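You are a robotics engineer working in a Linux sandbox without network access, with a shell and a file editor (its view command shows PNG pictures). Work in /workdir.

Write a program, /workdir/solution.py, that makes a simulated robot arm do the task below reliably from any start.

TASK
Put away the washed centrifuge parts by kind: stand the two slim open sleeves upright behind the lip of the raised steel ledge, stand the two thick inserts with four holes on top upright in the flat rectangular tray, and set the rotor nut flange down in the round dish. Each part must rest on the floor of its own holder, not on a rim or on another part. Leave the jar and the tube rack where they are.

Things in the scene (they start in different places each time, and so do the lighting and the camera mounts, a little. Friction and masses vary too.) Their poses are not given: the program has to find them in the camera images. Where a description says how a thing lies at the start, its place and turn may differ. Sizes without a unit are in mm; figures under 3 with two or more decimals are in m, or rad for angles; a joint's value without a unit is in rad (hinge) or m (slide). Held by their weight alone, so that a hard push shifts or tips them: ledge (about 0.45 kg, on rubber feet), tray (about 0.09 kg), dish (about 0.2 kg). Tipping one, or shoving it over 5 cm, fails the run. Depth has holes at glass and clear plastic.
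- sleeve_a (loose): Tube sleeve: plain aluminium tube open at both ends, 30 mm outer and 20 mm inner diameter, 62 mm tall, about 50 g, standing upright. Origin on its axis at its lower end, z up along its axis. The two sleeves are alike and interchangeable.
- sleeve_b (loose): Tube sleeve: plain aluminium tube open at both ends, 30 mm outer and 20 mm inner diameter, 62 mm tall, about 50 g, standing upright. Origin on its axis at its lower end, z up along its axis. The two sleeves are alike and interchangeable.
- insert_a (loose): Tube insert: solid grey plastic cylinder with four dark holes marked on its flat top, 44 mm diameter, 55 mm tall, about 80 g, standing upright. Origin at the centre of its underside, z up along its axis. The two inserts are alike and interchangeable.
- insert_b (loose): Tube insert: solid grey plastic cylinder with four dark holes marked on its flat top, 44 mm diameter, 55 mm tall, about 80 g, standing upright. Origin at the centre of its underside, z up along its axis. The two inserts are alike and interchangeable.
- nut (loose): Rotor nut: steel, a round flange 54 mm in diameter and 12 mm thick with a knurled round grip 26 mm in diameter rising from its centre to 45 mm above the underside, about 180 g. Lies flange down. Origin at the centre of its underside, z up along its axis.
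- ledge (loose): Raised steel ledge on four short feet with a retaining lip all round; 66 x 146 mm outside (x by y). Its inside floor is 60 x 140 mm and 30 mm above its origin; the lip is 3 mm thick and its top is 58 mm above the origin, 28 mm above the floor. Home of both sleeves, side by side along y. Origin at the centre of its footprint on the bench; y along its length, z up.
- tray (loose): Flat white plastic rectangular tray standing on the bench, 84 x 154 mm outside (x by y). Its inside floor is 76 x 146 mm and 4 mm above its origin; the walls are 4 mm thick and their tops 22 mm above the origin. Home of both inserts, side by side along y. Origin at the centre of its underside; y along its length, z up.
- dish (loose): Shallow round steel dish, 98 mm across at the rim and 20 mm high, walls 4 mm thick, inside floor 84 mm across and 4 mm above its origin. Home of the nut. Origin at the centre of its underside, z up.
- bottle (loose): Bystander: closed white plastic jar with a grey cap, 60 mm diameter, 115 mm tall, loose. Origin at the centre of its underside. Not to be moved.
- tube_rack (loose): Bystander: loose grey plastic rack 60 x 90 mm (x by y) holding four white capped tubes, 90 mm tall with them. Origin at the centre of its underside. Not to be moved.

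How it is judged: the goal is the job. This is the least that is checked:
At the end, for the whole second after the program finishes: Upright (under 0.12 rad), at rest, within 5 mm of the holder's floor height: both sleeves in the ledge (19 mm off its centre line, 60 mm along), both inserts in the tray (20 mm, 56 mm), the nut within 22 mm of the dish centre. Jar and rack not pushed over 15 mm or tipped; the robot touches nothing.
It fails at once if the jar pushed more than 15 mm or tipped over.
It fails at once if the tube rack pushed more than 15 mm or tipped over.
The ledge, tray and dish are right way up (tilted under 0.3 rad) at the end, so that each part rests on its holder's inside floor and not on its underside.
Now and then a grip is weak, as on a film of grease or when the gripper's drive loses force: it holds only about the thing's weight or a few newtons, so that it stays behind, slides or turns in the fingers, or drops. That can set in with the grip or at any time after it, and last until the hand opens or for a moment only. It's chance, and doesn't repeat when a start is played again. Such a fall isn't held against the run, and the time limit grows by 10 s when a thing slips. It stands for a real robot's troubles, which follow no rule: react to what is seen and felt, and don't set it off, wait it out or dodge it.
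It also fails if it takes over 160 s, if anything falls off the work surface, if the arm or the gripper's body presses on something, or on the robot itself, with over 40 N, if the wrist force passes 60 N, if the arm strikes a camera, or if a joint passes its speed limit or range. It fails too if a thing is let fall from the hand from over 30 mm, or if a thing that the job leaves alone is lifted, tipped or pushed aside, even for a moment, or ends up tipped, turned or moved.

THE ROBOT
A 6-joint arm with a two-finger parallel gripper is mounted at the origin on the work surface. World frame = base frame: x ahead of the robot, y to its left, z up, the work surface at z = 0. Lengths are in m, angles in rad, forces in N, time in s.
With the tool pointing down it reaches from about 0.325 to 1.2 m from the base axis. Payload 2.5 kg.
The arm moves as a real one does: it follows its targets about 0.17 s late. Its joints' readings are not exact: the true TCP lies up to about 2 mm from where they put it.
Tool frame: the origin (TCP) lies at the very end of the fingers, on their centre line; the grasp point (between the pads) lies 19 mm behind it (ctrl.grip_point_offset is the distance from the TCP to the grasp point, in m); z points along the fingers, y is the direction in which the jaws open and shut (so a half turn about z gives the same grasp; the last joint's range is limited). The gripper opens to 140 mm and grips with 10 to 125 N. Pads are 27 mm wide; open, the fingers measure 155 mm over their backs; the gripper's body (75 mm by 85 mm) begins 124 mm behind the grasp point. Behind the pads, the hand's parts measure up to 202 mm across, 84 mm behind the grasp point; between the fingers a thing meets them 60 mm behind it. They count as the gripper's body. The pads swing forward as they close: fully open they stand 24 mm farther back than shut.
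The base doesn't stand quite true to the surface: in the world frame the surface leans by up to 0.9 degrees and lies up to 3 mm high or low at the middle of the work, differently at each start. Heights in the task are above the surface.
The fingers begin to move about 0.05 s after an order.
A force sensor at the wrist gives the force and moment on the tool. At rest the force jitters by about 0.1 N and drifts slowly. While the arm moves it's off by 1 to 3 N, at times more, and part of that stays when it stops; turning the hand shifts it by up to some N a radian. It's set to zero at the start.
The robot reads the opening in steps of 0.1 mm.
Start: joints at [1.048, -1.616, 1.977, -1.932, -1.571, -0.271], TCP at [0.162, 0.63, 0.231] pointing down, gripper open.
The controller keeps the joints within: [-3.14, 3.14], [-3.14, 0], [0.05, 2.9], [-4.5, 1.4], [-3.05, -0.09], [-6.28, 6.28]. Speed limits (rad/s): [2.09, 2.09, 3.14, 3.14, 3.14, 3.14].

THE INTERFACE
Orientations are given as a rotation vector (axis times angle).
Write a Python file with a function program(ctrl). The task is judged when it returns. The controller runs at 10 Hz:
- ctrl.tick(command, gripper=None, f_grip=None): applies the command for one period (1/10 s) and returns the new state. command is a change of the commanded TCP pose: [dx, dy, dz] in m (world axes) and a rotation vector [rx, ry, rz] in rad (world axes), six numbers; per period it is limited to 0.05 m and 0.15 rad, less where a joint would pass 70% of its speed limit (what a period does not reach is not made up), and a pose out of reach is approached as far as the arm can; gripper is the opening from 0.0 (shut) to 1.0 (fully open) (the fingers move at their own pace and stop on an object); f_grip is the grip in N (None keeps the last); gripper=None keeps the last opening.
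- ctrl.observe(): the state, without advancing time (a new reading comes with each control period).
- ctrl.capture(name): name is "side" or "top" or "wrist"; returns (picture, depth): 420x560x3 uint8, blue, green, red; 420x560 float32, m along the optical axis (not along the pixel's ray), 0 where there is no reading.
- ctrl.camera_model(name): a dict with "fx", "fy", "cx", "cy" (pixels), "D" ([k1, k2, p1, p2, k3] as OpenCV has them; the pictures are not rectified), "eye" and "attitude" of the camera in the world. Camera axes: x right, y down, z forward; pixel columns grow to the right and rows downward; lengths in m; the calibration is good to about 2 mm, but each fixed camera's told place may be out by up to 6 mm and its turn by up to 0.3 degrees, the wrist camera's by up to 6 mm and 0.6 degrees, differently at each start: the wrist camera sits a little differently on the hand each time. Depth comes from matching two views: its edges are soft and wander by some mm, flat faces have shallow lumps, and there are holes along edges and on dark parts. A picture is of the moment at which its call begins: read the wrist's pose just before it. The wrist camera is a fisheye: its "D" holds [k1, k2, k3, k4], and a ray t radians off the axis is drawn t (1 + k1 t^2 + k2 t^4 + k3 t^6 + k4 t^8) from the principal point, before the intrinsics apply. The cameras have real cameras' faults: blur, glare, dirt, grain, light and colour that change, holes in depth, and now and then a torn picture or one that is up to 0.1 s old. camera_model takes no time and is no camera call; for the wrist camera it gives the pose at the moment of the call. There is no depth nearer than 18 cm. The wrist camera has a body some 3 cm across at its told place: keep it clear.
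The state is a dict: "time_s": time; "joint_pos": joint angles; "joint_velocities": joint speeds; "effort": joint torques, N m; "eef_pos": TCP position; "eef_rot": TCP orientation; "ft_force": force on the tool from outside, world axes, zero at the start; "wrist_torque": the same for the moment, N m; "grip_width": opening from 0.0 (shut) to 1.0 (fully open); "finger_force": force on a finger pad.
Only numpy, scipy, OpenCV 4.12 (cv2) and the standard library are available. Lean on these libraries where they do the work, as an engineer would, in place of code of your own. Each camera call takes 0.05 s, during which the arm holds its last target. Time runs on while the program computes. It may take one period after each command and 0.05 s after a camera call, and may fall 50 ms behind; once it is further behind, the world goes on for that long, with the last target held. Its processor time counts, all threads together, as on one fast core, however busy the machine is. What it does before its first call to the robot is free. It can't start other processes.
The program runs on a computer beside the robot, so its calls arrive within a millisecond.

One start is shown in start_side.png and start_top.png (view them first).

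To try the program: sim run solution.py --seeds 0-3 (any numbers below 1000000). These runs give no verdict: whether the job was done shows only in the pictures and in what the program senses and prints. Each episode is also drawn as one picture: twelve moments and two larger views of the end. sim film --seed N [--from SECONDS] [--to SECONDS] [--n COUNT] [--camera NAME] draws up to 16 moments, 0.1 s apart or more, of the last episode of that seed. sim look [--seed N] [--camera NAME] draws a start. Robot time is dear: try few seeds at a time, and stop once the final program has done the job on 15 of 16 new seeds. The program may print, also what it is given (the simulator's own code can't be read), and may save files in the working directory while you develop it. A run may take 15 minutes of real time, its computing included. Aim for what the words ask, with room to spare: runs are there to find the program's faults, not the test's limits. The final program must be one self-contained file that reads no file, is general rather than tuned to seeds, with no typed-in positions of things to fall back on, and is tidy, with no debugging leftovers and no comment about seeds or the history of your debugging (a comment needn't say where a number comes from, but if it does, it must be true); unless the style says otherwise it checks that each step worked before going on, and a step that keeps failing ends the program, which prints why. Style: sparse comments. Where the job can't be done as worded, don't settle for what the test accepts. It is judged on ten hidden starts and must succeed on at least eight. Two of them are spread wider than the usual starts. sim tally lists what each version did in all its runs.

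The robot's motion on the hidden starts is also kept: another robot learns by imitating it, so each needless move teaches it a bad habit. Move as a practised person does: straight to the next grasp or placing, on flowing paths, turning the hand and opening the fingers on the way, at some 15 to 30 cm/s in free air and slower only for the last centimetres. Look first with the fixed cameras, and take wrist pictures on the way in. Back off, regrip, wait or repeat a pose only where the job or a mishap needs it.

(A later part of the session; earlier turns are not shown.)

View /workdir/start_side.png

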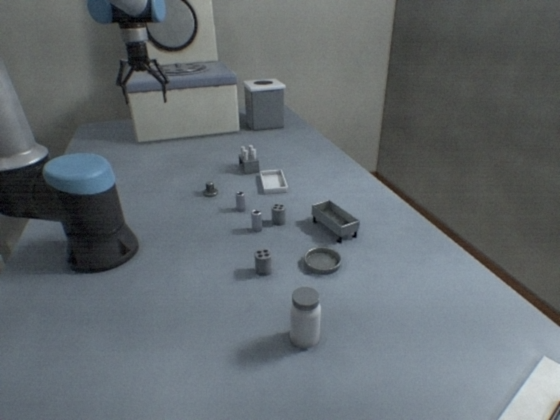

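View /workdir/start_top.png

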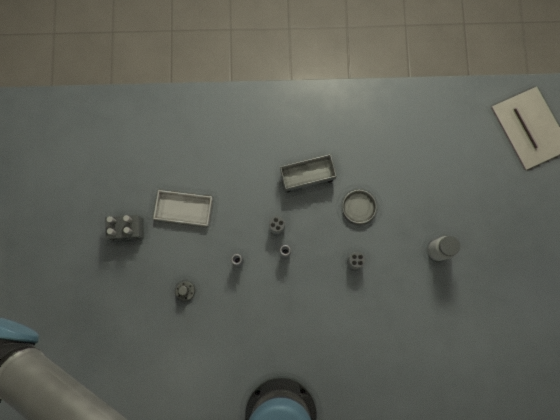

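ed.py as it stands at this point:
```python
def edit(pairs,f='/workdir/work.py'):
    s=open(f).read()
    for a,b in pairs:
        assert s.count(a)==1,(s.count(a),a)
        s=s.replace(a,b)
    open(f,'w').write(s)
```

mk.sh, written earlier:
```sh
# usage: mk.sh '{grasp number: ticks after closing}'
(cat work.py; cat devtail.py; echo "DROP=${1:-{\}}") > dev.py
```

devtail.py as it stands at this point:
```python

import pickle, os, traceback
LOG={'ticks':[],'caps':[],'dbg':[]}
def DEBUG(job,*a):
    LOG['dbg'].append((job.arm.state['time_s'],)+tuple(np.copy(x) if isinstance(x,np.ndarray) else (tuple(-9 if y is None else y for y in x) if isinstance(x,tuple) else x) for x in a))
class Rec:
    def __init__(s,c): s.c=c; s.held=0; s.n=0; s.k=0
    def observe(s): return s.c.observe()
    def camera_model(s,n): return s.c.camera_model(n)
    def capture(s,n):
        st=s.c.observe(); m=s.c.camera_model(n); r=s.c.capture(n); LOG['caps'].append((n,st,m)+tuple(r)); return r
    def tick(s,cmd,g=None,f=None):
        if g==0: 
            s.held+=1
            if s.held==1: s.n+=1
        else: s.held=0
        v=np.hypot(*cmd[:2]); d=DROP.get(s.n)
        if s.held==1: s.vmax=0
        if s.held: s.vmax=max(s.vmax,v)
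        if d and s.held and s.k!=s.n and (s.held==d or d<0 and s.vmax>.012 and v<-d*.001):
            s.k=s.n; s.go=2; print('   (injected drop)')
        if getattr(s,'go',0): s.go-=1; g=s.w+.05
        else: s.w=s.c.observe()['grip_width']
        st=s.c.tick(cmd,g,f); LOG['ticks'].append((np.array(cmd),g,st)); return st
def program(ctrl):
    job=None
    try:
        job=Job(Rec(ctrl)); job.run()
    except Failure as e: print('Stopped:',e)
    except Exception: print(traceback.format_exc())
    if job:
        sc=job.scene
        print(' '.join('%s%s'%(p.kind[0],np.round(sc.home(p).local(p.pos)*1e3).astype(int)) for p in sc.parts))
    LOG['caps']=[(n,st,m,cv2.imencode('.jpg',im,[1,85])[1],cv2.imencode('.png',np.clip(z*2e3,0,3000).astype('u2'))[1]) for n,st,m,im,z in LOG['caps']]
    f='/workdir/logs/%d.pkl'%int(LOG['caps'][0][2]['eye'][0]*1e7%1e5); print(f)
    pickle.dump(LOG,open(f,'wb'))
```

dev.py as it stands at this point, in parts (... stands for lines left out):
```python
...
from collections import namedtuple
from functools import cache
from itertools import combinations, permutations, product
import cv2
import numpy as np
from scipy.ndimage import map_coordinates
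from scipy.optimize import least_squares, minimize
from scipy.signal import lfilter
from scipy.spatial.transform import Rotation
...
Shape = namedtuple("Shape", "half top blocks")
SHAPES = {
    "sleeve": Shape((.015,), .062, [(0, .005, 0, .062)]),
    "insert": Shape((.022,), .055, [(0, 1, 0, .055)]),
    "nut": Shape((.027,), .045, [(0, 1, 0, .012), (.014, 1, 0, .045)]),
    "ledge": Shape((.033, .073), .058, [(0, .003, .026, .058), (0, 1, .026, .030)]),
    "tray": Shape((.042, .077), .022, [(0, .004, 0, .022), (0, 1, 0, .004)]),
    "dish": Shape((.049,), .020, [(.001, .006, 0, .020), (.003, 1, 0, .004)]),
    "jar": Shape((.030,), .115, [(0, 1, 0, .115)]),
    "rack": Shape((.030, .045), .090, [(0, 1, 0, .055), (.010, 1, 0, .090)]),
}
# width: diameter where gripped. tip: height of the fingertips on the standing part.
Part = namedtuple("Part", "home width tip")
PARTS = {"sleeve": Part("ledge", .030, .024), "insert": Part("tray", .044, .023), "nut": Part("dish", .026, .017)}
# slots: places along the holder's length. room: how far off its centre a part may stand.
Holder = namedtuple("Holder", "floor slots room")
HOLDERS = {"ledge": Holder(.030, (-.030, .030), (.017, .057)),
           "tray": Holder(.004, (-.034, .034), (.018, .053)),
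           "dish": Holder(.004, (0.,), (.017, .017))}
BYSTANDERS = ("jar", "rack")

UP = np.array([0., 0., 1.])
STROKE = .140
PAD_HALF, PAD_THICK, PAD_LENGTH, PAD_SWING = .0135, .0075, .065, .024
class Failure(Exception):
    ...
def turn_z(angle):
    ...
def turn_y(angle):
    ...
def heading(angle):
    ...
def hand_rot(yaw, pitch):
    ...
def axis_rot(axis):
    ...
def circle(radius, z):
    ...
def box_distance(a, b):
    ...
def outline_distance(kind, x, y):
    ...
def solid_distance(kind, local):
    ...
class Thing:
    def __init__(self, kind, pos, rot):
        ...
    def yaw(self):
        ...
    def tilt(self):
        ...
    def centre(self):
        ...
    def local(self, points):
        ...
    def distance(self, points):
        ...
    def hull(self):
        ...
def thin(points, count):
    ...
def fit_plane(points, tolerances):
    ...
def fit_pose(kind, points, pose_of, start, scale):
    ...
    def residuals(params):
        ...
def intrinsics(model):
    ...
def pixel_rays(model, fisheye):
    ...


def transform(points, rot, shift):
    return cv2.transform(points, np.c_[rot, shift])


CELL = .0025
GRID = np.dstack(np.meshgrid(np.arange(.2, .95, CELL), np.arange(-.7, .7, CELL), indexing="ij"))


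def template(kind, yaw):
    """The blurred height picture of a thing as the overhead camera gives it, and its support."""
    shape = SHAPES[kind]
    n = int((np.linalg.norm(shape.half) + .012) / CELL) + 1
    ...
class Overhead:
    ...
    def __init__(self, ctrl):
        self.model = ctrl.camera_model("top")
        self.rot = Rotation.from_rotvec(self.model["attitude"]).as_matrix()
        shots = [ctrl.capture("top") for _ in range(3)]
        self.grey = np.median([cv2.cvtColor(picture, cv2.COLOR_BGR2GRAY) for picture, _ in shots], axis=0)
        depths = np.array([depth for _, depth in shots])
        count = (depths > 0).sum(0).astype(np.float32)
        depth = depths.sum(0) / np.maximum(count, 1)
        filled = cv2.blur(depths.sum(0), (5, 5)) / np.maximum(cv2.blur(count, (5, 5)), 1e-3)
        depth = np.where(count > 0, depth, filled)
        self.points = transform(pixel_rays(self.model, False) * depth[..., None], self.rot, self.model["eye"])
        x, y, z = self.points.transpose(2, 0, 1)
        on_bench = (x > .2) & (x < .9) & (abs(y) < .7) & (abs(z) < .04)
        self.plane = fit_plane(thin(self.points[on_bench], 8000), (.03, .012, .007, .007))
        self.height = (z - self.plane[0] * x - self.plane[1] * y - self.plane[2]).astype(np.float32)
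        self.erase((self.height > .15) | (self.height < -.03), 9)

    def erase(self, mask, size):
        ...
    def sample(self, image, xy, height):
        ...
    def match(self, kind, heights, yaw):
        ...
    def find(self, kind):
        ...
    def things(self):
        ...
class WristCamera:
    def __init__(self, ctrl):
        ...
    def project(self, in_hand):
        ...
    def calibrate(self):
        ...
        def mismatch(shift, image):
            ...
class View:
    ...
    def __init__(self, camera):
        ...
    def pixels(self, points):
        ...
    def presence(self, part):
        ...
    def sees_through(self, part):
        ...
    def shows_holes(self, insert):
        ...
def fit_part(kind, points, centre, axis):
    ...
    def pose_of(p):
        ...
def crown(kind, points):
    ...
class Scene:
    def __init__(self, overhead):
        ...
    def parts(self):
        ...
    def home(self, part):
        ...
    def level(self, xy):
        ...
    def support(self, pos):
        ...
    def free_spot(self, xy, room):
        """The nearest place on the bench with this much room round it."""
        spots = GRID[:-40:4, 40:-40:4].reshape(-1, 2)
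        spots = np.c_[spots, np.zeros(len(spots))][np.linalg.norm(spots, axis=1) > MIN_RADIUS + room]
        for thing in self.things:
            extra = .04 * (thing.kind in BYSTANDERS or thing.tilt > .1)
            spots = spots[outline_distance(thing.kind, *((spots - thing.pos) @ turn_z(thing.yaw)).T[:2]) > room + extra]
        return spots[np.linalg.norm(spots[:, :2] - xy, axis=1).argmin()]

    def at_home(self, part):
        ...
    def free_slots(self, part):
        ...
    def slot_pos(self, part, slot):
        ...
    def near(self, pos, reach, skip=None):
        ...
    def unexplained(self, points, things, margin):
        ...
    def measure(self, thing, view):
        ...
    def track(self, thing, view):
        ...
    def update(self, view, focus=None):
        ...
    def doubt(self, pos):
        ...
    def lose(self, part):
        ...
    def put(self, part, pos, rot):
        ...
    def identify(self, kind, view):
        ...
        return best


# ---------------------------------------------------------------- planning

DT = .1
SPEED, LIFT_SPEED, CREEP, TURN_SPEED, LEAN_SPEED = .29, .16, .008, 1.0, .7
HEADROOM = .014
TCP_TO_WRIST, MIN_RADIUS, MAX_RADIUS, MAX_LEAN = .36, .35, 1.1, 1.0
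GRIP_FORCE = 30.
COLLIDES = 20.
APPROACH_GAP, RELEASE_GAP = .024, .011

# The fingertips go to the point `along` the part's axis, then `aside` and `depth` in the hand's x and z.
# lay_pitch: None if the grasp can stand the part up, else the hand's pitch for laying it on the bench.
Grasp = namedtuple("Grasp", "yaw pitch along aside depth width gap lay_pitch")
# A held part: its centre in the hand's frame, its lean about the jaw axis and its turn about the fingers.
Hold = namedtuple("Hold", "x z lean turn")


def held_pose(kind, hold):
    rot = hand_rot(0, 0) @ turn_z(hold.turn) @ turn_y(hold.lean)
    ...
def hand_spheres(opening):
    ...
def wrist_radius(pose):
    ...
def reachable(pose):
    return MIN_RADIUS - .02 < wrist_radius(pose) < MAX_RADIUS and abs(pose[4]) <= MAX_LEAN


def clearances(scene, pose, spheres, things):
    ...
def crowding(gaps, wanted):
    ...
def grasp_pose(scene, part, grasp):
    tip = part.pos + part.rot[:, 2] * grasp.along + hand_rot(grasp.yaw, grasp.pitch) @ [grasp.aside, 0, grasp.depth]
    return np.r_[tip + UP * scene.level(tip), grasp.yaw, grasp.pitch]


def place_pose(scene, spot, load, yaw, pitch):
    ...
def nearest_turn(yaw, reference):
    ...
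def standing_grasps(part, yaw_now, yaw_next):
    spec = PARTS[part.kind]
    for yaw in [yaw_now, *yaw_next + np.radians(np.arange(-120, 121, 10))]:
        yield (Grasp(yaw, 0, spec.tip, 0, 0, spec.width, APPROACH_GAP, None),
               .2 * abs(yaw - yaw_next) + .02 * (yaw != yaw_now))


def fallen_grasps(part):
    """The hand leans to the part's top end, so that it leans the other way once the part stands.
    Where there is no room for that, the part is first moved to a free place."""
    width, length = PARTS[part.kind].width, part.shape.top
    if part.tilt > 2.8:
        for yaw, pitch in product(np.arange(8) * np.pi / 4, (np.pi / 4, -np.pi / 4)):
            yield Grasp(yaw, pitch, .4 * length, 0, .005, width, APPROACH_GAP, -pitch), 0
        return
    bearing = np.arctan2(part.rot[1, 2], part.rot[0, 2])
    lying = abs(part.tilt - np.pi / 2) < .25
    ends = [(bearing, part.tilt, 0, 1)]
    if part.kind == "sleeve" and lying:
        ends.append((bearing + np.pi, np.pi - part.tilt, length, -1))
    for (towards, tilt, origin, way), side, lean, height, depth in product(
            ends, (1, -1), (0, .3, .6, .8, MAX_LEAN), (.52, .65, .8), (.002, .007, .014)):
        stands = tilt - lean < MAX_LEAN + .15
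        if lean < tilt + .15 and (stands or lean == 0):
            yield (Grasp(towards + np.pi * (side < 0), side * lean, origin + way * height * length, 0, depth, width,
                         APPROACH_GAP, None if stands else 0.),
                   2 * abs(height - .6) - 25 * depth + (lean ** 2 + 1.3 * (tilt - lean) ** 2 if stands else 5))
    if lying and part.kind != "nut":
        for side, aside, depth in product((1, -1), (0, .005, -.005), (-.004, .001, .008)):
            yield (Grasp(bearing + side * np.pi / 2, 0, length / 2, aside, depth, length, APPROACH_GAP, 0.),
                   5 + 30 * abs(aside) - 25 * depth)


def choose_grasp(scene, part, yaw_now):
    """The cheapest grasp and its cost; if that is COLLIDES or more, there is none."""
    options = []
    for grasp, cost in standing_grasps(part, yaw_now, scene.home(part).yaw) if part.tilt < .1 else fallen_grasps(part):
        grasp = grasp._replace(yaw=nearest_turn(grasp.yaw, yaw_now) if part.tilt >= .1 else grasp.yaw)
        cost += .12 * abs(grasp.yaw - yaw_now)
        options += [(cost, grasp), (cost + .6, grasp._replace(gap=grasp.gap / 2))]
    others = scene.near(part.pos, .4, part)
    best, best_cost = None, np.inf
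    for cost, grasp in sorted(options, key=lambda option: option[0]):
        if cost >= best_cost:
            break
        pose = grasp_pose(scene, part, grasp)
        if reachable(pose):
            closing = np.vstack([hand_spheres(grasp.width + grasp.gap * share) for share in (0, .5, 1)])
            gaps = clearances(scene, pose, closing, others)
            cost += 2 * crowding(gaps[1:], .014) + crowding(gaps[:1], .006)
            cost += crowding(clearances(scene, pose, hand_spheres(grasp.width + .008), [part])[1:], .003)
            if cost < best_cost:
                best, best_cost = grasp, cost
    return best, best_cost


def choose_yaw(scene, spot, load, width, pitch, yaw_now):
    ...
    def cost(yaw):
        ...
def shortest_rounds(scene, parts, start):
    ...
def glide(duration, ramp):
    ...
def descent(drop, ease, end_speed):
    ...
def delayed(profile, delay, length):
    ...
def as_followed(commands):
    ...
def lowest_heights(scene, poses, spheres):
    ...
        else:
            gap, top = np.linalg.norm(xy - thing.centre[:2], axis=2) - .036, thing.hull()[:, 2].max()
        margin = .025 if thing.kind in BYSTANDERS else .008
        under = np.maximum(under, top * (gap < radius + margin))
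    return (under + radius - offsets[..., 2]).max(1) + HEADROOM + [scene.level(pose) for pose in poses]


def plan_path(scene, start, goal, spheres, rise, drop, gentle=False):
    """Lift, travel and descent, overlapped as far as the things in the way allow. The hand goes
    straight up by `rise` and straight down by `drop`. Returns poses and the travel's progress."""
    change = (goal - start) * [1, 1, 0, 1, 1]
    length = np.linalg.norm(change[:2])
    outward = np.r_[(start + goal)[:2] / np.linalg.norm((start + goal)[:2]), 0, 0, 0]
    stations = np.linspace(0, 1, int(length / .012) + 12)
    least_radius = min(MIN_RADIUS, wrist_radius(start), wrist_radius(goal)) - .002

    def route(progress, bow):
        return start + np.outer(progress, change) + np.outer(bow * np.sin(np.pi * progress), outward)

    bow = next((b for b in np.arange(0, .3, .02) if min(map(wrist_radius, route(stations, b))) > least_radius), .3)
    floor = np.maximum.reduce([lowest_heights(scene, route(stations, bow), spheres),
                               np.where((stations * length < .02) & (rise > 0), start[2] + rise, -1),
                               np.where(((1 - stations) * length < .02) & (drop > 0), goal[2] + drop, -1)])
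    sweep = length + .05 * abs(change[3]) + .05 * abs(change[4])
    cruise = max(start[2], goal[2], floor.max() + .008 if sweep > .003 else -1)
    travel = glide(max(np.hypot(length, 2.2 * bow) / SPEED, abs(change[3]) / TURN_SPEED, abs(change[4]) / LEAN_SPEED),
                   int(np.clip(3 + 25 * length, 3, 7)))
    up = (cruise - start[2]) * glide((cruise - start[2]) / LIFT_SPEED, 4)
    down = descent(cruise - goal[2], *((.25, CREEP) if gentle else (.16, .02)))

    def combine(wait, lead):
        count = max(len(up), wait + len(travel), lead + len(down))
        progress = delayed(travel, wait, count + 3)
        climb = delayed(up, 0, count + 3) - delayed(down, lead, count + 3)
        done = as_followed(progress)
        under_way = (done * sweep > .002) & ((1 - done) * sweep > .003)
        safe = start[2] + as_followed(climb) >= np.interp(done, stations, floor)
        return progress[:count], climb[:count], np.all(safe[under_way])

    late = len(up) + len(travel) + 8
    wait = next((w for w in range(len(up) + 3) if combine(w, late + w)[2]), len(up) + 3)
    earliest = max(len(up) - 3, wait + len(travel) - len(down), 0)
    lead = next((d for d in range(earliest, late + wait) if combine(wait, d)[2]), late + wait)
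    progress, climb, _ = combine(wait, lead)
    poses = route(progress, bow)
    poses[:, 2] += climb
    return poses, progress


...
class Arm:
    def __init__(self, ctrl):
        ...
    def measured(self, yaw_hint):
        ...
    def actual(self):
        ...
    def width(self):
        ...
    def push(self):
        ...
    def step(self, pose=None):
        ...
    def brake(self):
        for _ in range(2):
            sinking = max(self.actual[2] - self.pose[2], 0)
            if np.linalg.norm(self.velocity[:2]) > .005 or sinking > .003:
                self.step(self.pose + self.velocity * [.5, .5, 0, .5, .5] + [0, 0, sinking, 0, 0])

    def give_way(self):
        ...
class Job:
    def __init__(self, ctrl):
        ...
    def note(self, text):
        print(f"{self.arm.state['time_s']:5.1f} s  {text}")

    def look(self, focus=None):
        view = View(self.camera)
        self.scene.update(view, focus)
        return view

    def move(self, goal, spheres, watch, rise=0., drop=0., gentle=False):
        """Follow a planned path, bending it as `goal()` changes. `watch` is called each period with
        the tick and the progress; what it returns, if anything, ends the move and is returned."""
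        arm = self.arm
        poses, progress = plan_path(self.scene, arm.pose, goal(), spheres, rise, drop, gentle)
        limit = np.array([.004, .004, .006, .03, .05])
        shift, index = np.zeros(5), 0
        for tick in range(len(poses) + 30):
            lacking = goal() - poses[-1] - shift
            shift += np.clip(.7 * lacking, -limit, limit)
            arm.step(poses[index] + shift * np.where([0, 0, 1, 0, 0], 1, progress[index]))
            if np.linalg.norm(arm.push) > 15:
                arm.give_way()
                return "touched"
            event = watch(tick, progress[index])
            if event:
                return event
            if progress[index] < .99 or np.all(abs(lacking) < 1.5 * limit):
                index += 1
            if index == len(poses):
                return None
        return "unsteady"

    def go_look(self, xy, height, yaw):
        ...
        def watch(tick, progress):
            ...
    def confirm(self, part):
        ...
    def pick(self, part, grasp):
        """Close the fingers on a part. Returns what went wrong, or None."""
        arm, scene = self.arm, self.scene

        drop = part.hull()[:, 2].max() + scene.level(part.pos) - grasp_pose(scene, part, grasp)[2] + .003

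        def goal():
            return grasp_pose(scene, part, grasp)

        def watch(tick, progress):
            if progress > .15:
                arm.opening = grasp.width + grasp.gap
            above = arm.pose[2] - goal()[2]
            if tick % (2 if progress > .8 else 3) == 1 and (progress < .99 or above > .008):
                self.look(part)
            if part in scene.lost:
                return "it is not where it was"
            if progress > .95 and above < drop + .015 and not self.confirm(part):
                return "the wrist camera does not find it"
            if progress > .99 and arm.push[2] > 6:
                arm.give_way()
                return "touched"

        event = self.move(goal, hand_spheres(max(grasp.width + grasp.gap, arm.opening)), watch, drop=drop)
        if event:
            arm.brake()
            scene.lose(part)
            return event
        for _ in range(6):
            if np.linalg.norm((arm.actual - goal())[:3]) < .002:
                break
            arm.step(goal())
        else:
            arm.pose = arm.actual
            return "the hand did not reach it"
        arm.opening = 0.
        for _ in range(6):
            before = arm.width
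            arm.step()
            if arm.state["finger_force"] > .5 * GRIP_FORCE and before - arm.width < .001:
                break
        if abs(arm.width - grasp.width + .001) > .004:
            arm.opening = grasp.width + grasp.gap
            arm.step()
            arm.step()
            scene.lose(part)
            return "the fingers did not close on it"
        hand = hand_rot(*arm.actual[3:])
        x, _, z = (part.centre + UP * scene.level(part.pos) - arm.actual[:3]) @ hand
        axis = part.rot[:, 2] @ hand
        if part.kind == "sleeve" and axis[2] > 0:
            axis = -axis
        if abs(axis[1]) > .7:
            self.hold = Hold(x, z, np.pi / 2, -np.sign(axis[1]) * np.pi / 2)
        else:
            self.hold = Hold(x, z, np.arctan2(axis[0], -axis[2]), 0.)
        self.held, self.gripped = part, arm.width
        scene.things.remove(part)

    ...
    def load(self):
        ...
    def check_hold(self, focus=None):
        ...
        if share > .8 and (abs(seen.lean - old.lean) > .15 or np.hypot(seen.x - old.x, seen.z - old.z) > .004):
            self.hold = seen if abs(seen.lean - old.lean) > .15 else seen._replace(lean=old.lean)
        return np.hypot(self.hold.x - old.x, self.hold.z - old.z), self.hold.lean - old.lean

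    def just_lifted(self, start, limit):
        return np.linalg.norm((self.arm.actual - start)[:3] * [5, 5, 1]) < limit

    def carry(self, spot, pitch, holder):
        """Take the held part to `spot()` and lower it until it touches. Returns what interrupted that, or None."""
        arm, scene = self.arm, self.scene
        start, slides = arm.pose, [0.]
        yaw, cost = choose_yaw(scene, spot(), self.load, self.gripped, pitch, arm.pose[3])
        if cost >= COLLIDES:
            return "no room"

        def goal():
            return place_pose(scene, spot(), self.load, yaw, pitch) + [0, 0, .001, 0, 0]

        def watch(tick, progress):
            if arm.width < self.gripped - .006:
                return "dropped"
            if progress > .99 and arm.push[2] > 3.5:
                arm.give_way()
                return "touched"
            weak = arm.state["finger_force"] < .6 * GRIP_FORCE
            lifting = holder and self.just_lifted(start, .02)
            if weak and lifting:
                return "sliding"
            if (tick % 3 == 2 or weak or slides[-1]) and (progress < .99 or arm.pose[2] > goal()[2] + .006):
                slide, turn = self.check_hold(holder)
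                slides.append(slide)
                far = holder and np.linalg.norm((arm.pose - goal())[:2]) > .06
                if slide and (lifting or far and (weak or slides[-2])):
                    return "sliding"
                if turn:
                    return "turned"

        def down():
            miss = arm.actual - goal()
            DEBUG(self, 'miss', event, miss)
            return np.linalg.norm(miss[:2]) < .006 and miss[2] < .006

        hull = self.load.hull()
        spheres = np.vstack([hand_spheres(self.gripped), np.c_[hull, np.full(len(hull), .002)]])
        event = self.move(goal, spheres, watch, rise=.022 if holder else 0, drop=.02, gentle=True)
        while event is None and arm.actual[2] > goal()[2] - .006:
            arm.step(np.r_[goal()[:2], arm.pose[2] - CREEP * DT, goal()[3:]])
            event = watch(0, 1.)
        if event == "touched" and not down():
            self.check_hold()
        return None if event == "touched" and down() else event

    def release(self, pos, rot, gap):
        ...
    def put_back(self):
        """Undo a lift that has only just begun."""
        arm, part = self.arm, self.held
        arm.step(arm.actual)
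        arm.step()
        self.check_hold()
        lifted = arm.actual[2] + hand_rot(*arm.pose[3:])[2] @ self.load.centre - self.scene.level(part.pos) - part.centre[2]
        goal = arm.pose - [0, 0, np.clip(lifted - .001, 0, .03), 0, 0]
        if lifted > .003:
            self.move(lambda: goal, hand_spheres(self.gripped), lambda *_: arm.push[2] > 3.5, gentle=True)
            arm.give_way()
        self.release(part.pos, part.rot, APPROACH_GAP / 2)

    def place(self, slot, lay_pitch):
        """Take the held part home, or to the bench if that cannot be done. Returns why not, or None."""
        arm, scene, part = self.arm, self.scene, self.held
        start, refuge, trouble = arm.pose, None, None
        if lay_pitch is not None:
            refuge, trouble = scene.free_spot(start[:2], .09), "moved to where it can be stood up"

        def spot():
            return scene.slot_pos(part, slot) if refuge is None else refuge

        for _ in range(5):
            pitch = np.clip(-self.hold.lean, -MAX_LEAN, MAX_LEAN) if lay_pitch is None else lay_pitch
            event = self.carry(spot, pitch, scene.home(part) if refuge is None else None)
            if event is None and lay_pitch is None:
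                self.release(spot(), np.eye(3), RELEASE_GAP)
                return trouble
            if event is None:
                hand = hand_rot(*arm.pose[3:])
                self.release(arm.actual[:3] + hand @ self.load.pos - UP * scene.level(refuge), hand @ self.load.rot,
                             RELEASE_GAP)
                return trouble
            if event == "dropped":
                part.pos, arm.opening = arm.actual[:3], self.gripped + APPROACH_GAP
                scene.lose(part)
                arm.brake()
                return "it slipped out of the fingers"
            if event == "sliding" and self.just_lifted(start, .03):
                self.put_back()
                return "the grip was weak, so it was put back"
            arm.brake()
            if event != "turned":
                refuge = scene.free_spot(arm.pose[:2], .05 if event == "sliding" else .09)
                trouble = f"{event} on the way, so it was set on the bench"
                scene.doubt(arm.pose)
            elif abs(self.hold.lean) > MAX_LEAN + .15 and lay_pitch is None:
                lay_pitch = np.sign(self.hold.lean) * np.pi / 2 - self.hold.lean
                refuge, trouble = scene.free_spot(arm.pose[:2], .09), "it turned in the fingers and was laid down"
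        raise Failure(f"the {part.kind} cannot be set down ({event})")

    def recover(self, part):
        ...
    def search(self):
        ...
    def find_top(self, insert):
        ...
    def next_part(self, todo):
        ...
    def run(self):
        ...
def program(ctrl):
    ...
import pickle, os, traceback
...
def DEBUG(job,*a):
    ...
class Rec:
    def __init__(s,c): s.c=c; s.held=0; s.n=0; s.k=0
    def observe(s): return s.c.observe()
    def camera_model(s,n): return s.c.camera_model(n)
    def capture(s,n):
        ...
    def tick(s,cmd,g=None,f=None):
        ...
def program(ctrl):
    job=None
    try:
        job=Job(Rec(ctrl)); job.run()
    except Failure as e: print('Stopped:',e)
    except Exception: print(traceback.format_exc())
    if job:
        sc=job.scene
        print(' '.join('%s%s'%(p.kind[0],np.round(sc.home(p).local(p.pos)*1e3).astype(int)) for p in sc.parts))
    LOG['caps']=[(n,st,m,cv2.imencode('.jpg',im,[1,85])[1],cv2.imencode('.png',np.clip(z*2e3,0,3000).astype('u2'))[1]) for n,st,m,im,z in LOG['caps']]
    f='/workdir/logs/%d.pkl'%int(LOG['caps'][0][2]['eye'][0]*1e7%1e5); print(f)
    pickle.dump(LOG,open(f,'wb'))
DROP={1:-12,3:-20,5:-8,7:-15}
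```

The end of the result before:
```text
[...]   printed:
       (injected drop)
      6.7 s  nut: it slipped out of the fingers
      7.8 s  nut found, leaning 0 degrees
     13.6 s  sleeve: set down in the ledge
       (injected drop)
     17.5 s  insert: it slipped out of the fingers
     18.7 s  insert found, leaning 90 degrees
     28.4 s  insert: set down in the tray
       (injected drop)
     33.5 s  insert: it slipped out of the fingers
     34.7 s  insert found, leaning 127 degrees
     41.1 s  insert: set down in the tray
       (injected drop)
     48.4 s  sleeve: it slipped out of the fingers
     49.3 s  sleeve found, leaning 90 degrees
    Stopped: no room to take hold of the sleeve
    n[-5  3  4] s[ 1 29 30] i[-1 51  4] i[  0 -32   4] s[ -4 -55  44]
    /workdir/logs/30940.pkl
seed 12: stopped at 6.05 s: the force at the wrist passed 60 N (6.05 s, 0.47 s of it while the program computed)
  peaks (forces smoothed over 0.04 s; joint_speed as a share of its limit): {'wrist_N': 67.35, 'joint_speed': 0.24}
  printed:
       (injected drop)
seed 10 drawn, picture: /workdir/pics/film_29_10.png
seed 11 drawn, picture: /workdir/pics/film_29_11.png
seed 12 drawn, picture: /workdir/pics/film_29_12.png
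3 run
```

```bash
cd /workdir; ls logs; sed -i 's/except Exception: print(traceback.format_exc())/except BaseException: print(traceback.format_exc()[-600:])/' devtail.py; sim film --seed 12 --from 4.9 --to 6.05 --n 12 --camera wrist;  sim film --seed 10 --from 23.2 --to 24.34 --n 12 --camera wrist; python3 - <<'E'
import cv2
a=[cv2.imread('/workdir/pics/film_29_%d.png'%i)[675:] for i in (10,11,12)]
cv2.imwrite('/workdir/a.png',cv2.vconcat(a))
E
ls -t pics | head -3
```

View /workdir/a.png

```text
30940.pkl
70825.pkl
picture: /workdir/pics/part_2_12.png
picture: /workdir/pics/part_3_10.png
part_3_10.png
part_2_12.png
film_29_12.png
```

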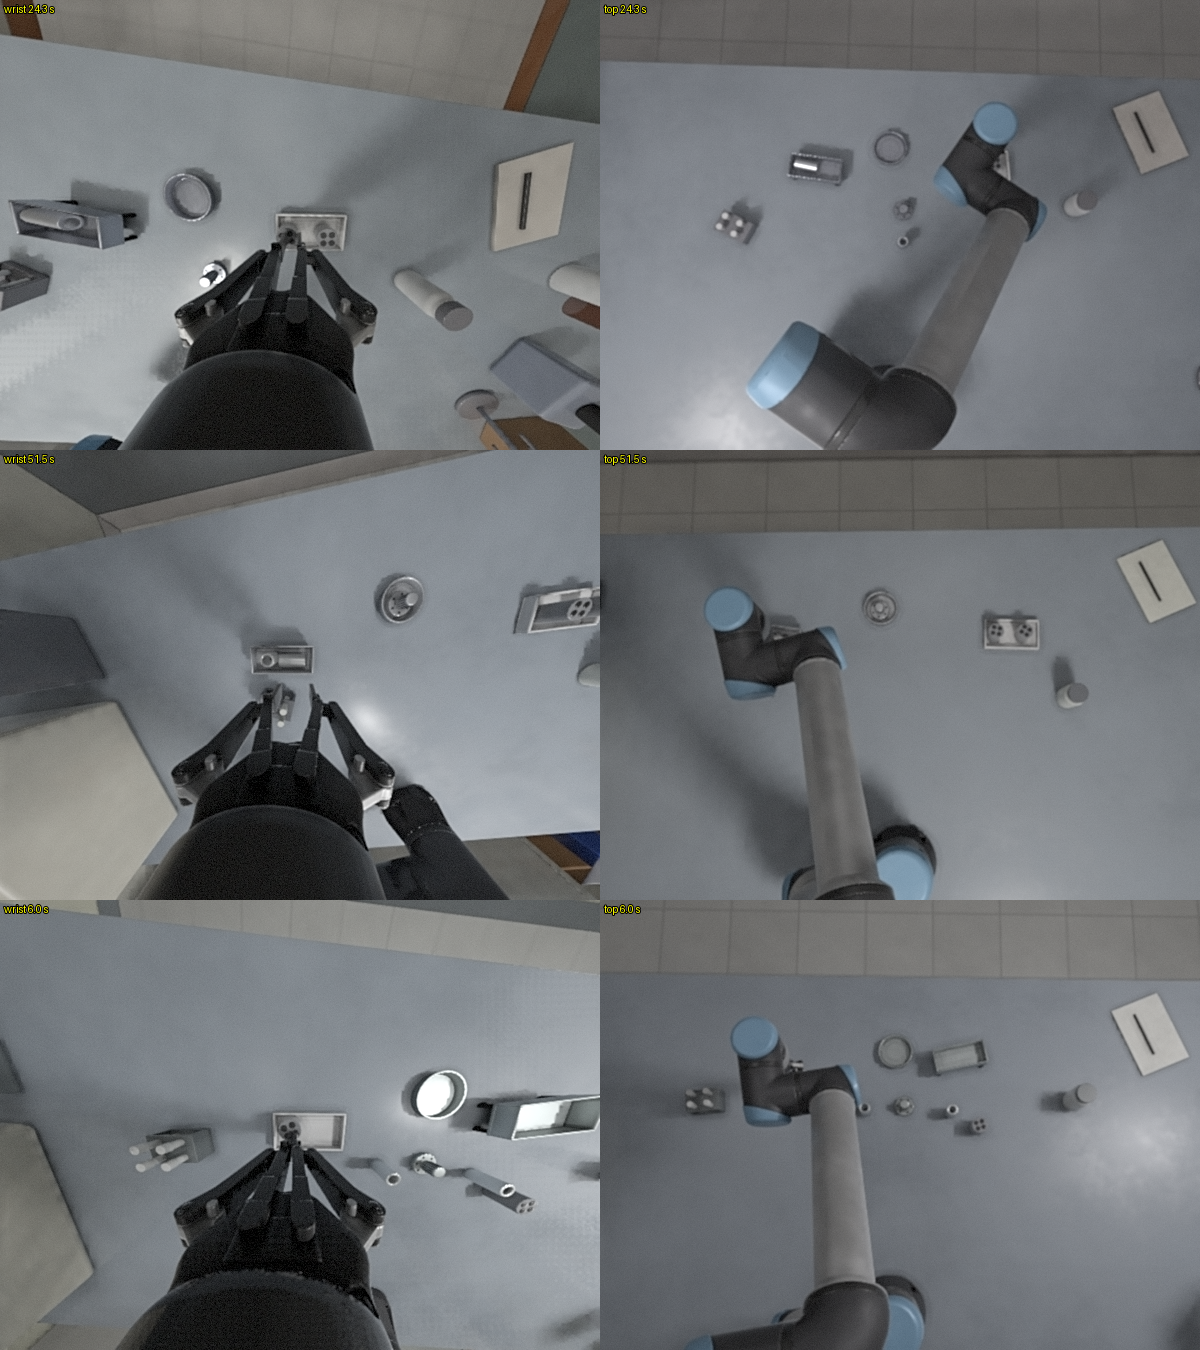

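```bash
cd /workdir; python3 - <<'E'
from ed import edit
edit([("GRIP_FORCE = 30.","GRIP_FORCE = 22."),("< .6 * GRIP_FORCE","< .8 * GRIP_FORCE"),
("(-.030, .030), (.017","(-.033, .033), (.017"),
("np.arange(.2, .95, CELL), np.arange(-.7, .7, CELL)","np.arange(.18, .98, CELL), np.arange(-.74, .74, CELL)"),
("GRID[:-40:4, 40:-40:4]","GRID[:-60:4, 60:-60:4]"),
("MIN_RADIUS - .02 < wrist","MIN_RADIUS - .025 < wrist"),
("""        shots = [ctrl.capture("top") for _ in range(3)]
        self.grey = np.median([cv2.cvtColor(picture, cv2.COLOR_BGR2GRAY) for picture, _ in shots], axis=0)
        depths = np.array([depth for _, depth in shots])
""","""        depths = np.array([ctrl.capture("top")[1] for _ in range(3)])
"""),
("""        filled = cv2.blur(depths.sum(0), (5, 5)) / np.maximum(cv2.blur(count, (5, 5)), 1e-3)
        depth = np.where(count > 0, depth, filled)
""","""        for size in (3, 7, 21):
            weight = cv2.blur(count, (size, size))
            depth = np.where((depth == 0) & (weight > .2), cv2.blur(depths.sum(0), (size, size)) / (weight + 1e-9), depth)
"""),
# descents
("rise, drop, gentle=False):\n    \"\"\"Lift","rise, drop, landing):\n    \"\"\"Lift"),
("*((.25, CREEP) if gentle else (.16, .02))","*landing"),
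("drop=0., gentle=False","drop=0., landing=BRISK"),("rise, drop, gentle)","rise, drop, landing)"),
("HEADROOM = .014\n","# Landings: (time constant of the slowing down, final speed).\nBRISK, GENTLE, WARY = (.18, .02), (.25, CREEP), (.6, CREEP)\nHEADROOM = .014\n"),
("> 3.5, gentle=True)","> 3.5, landing=WARY)"),
("rise=.022 if holder else 0, drop=.02, gentle=True)","rise=.022 if first else 0, drop=.02,\n                          landing=GENTLE if first else WARY)"),
("def carry(self, spot, pitch, holder):","def carry(self, spot, pitch, holder, first):"),
("if refuge is None else None)","if refuge is None else None, attempt == 0)"),
("        for _ in range(5):\n            pitch","        for attempt in range(5):\n            pitch"),
("lifting = holder and self","lifting = first and self"),
("""                return "sliding"
            if (tick""","""                return "sliding"
            if weak and first and arm.velocity[2] < -.003:
                return "weak"
            if (tick"""),
("""            if event != "turned":
""","""            if event == "weak":
                self.check_hold()
            elif event != "turned":
"""),
("watch, drop=drop)","watch, drop=drop,\n                          landing=BRISK if grasp.gap == APPROACH_GAP else WARY)"),
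("""        for _ in range(2):
            sinking = max(self.actual[2] - self.pose[2], 0)
            if np.linalg.norm(self.velocity[:2]) > .005 or sinking > .003:
                self.step(self.pose + self.velocity * [.5, .5, 0, .5, .5] + [0, 0, sinking, 0, 0])
""","""        \"\"\"Ease the travel to a stop, and stop a descent at once.\"\"\"
        lift = 1.4 * max(self.actual[2] - self.pose[2], 0) * (self.velocity[2] < 0)
        for _ in range(2):
            if np.linalg.norm(self.velocity[:2]) > .005 or lift > .003:
                self.step(self.pose + self.velocity * [.5, .5, 0, .5, .5] + [0, 0, lift, 0, 0])
            lift = 0
"""),
# offset grasps
("then `aside` and `depth` in the hand's x and z.","then by `offset` in the hand's frame."),
("along aside depth width","along offset width"),
("@ [grasp.aside, 0, grasp.depth]","@ grasp.offset"),
("spec.tip, 0, 0, spec","spec.tip, (0, 0, 0), spec"),
(".4 * length, 0, .005, width",".4 * length, (0, 0, .005), width"),
("* length, 0, depth, width,\n                         APP","* length, (0, 0, depth),\n                         width, APP"),
("length / 2, aside, depth, length","length / 2, (aside, 0, depth), length"),
("""        options += [(cost, grasp), (cost + .6, grasp._replace(gap=grasp.gap / 2))]
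""","""        options += [(cost, grasp), (cost + .6, grasp._replace(gap=grasp.gap / 2))]
        if part.tilt >= .1:
            options += [(cost + 2, grasp._replace(gap=.009, offset=np.add(grasp.offset, [0, y, 0])))
                        for y in (0, .0035, -.0035)]
"""),
("""            cost += crowding(clearances(scene, pose, hand_spheres(grasp.width + .008), [part])[1:], .003)
""","""            centred = hand_spheres(grasp.width + .008) - [0, grasp.offset[1], 0, 0]
            cost += crowding(clearances(scene, pose, centred, [part])[1:], .003)
"""),
("(hand_spheres(width), X)" if 0 else "np.vstack([hand_spheres(grasp.width + grasp.gap * share) for share in (0, .5, 1)])","np.vstack([hand_spheres(grasp.width + grasp.gap * share) for share in (0, .5, 1)])"),
("if event == \"sliding\" and self.just","if event == \"sliding\" and attempt == 0 and self.just"),
])
edit([("tuple(-9 if y is None else y for y in x)","str(x)"),("s.go=2","s.go=1"),("s.w+.05","s.w+.08")],'devtail.py')
E
sh mk.sh '{1:-12,3:-20,5:-8,7:-15}'; sim run dev.py --seeds 10-12
```

```text
seed 10: ran (63.93 s, 2.98 s of it while the program computed)
  peaks (forces smoothed over 0.04 s; joint_speed as a share of its limit): {'wrist_N': 37.67, 'joint_speed': 0.42}
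  printed:
       (injected drop)
      6.1 s  sleeve: it slipped out of the fingers
      7.3 s  sleeve found, leaning 0 degrees
     13.6 s  insert: set down in the tray
       (injected drop)
     17.2 s  insert: it slipped out of the fingers
     18.4 s  insert found, leaning 0 degrees
     20.9 s  insert: the grip was weak, so it was put back
       (injected drop)
     23.5 s  insert: it slipped out of the fingers
     24.7 s  insert found, leaning 0 degrees
     30.2 s  nut: set down in the dish
       (injected drop)
     35.7 s  sleeve: it slipped out of the fingers
     36.6 s  sleeve found, leaning 90 degrees
     42.4 s  sleeve: the grip was weak, so it was put back
     47.0 s  sleeve: the grip was weak, so it was put back
     51.7 s  sleeve: the grip was weak, so it was put back
     56.6 s  sleeve: the grip was weak, so it was put back
     59.1 s  sleeve: touched
     61.5 s  sleeve found, leaning 89 degrees
    Stopped: six tries with a sleeve have failed
    s[-11  43  30] i[  1 -35   4] i[11 35  4] n[ 2 -1  4] s[ -1 -37  44]
    /workdir/logs/70020.pkl
seed 11: ran (40.86 s, 0.66 s of it while the program computed)
  peaks (forces smoothed over 0.04 s; joint_speed as a share of its limit): {'wrist_N': 16.38, 'joint_speed': 0.34}
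  printed:
      4.3 s  nut: the grip was weak, so it was put back
      8.9 s  nut: set down in the dish
     12.8 s  sleeve: the grip was weak, so it was put back
     17.4 s  sleeve: set down in the ledge
       (injected drop)
     22.9 s  insert: it slipped out of the fingers
     24.1 s  insert found, leaning 0 degrees
     29.9 s  insert: set down in the tray
       (injected drop)
     38.2 s  sleeve: set down in the ledge
     39.2 s  all five parts were seen standing in their holders
    n[-1 -1  4] s[ 1 32 30] i[ 6 28  4] i[  0 -36   4] s[ -2 -38  30]
    /workdir/logs/30940.pkl
seed 12: ran (54.15 s, 0.9 s of it while the program computed)
  peaks (forces smoothed over 0.04 s; joint_speed as a share of its limit): {'wrist_N': 24.13, 'joint_speed': 0.48}
  printed:
       (injected drop)
      5.8 s  insert: it slipped out of the fingers
      7.0 s  insert found, leaning 0 degrees
     15.3 s  sleeve: set down in the ledge
       (injected drop)
     18.7 s  sleeve: it slipped out of the fingers
     19.6 s  sleeve found, leaning 90 degrees
     27.0 s  sleeve: set down in the ledge
       (injected drop)
     32.7 s  insert: it slipped out of the fingers
     33.6 s  insert found, leaning 64 degrees
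     44.6 s  insert: set down in the tray
       (injected drop)
     50.1 s  nut: it slipped out of the fingers
     51.2 s  nut found, leaning 0 degrees
     52.3 s  all five parts were seen standing in their holders
    i[-2 27  4] s[ 1 37 30] s[  8 -39  30] i[ -1 -31   4] n[  3 -11   4]
    /workdir/logs/98384.pkl
seed 10 drawn, picture: /workdir/pics/film_32_10.png
seed 11 drawn, picture: /workdir/pics/film_32_11.png
seed 12 drawn, picture: /workdir/pics/film_32_12.png
3 run
```

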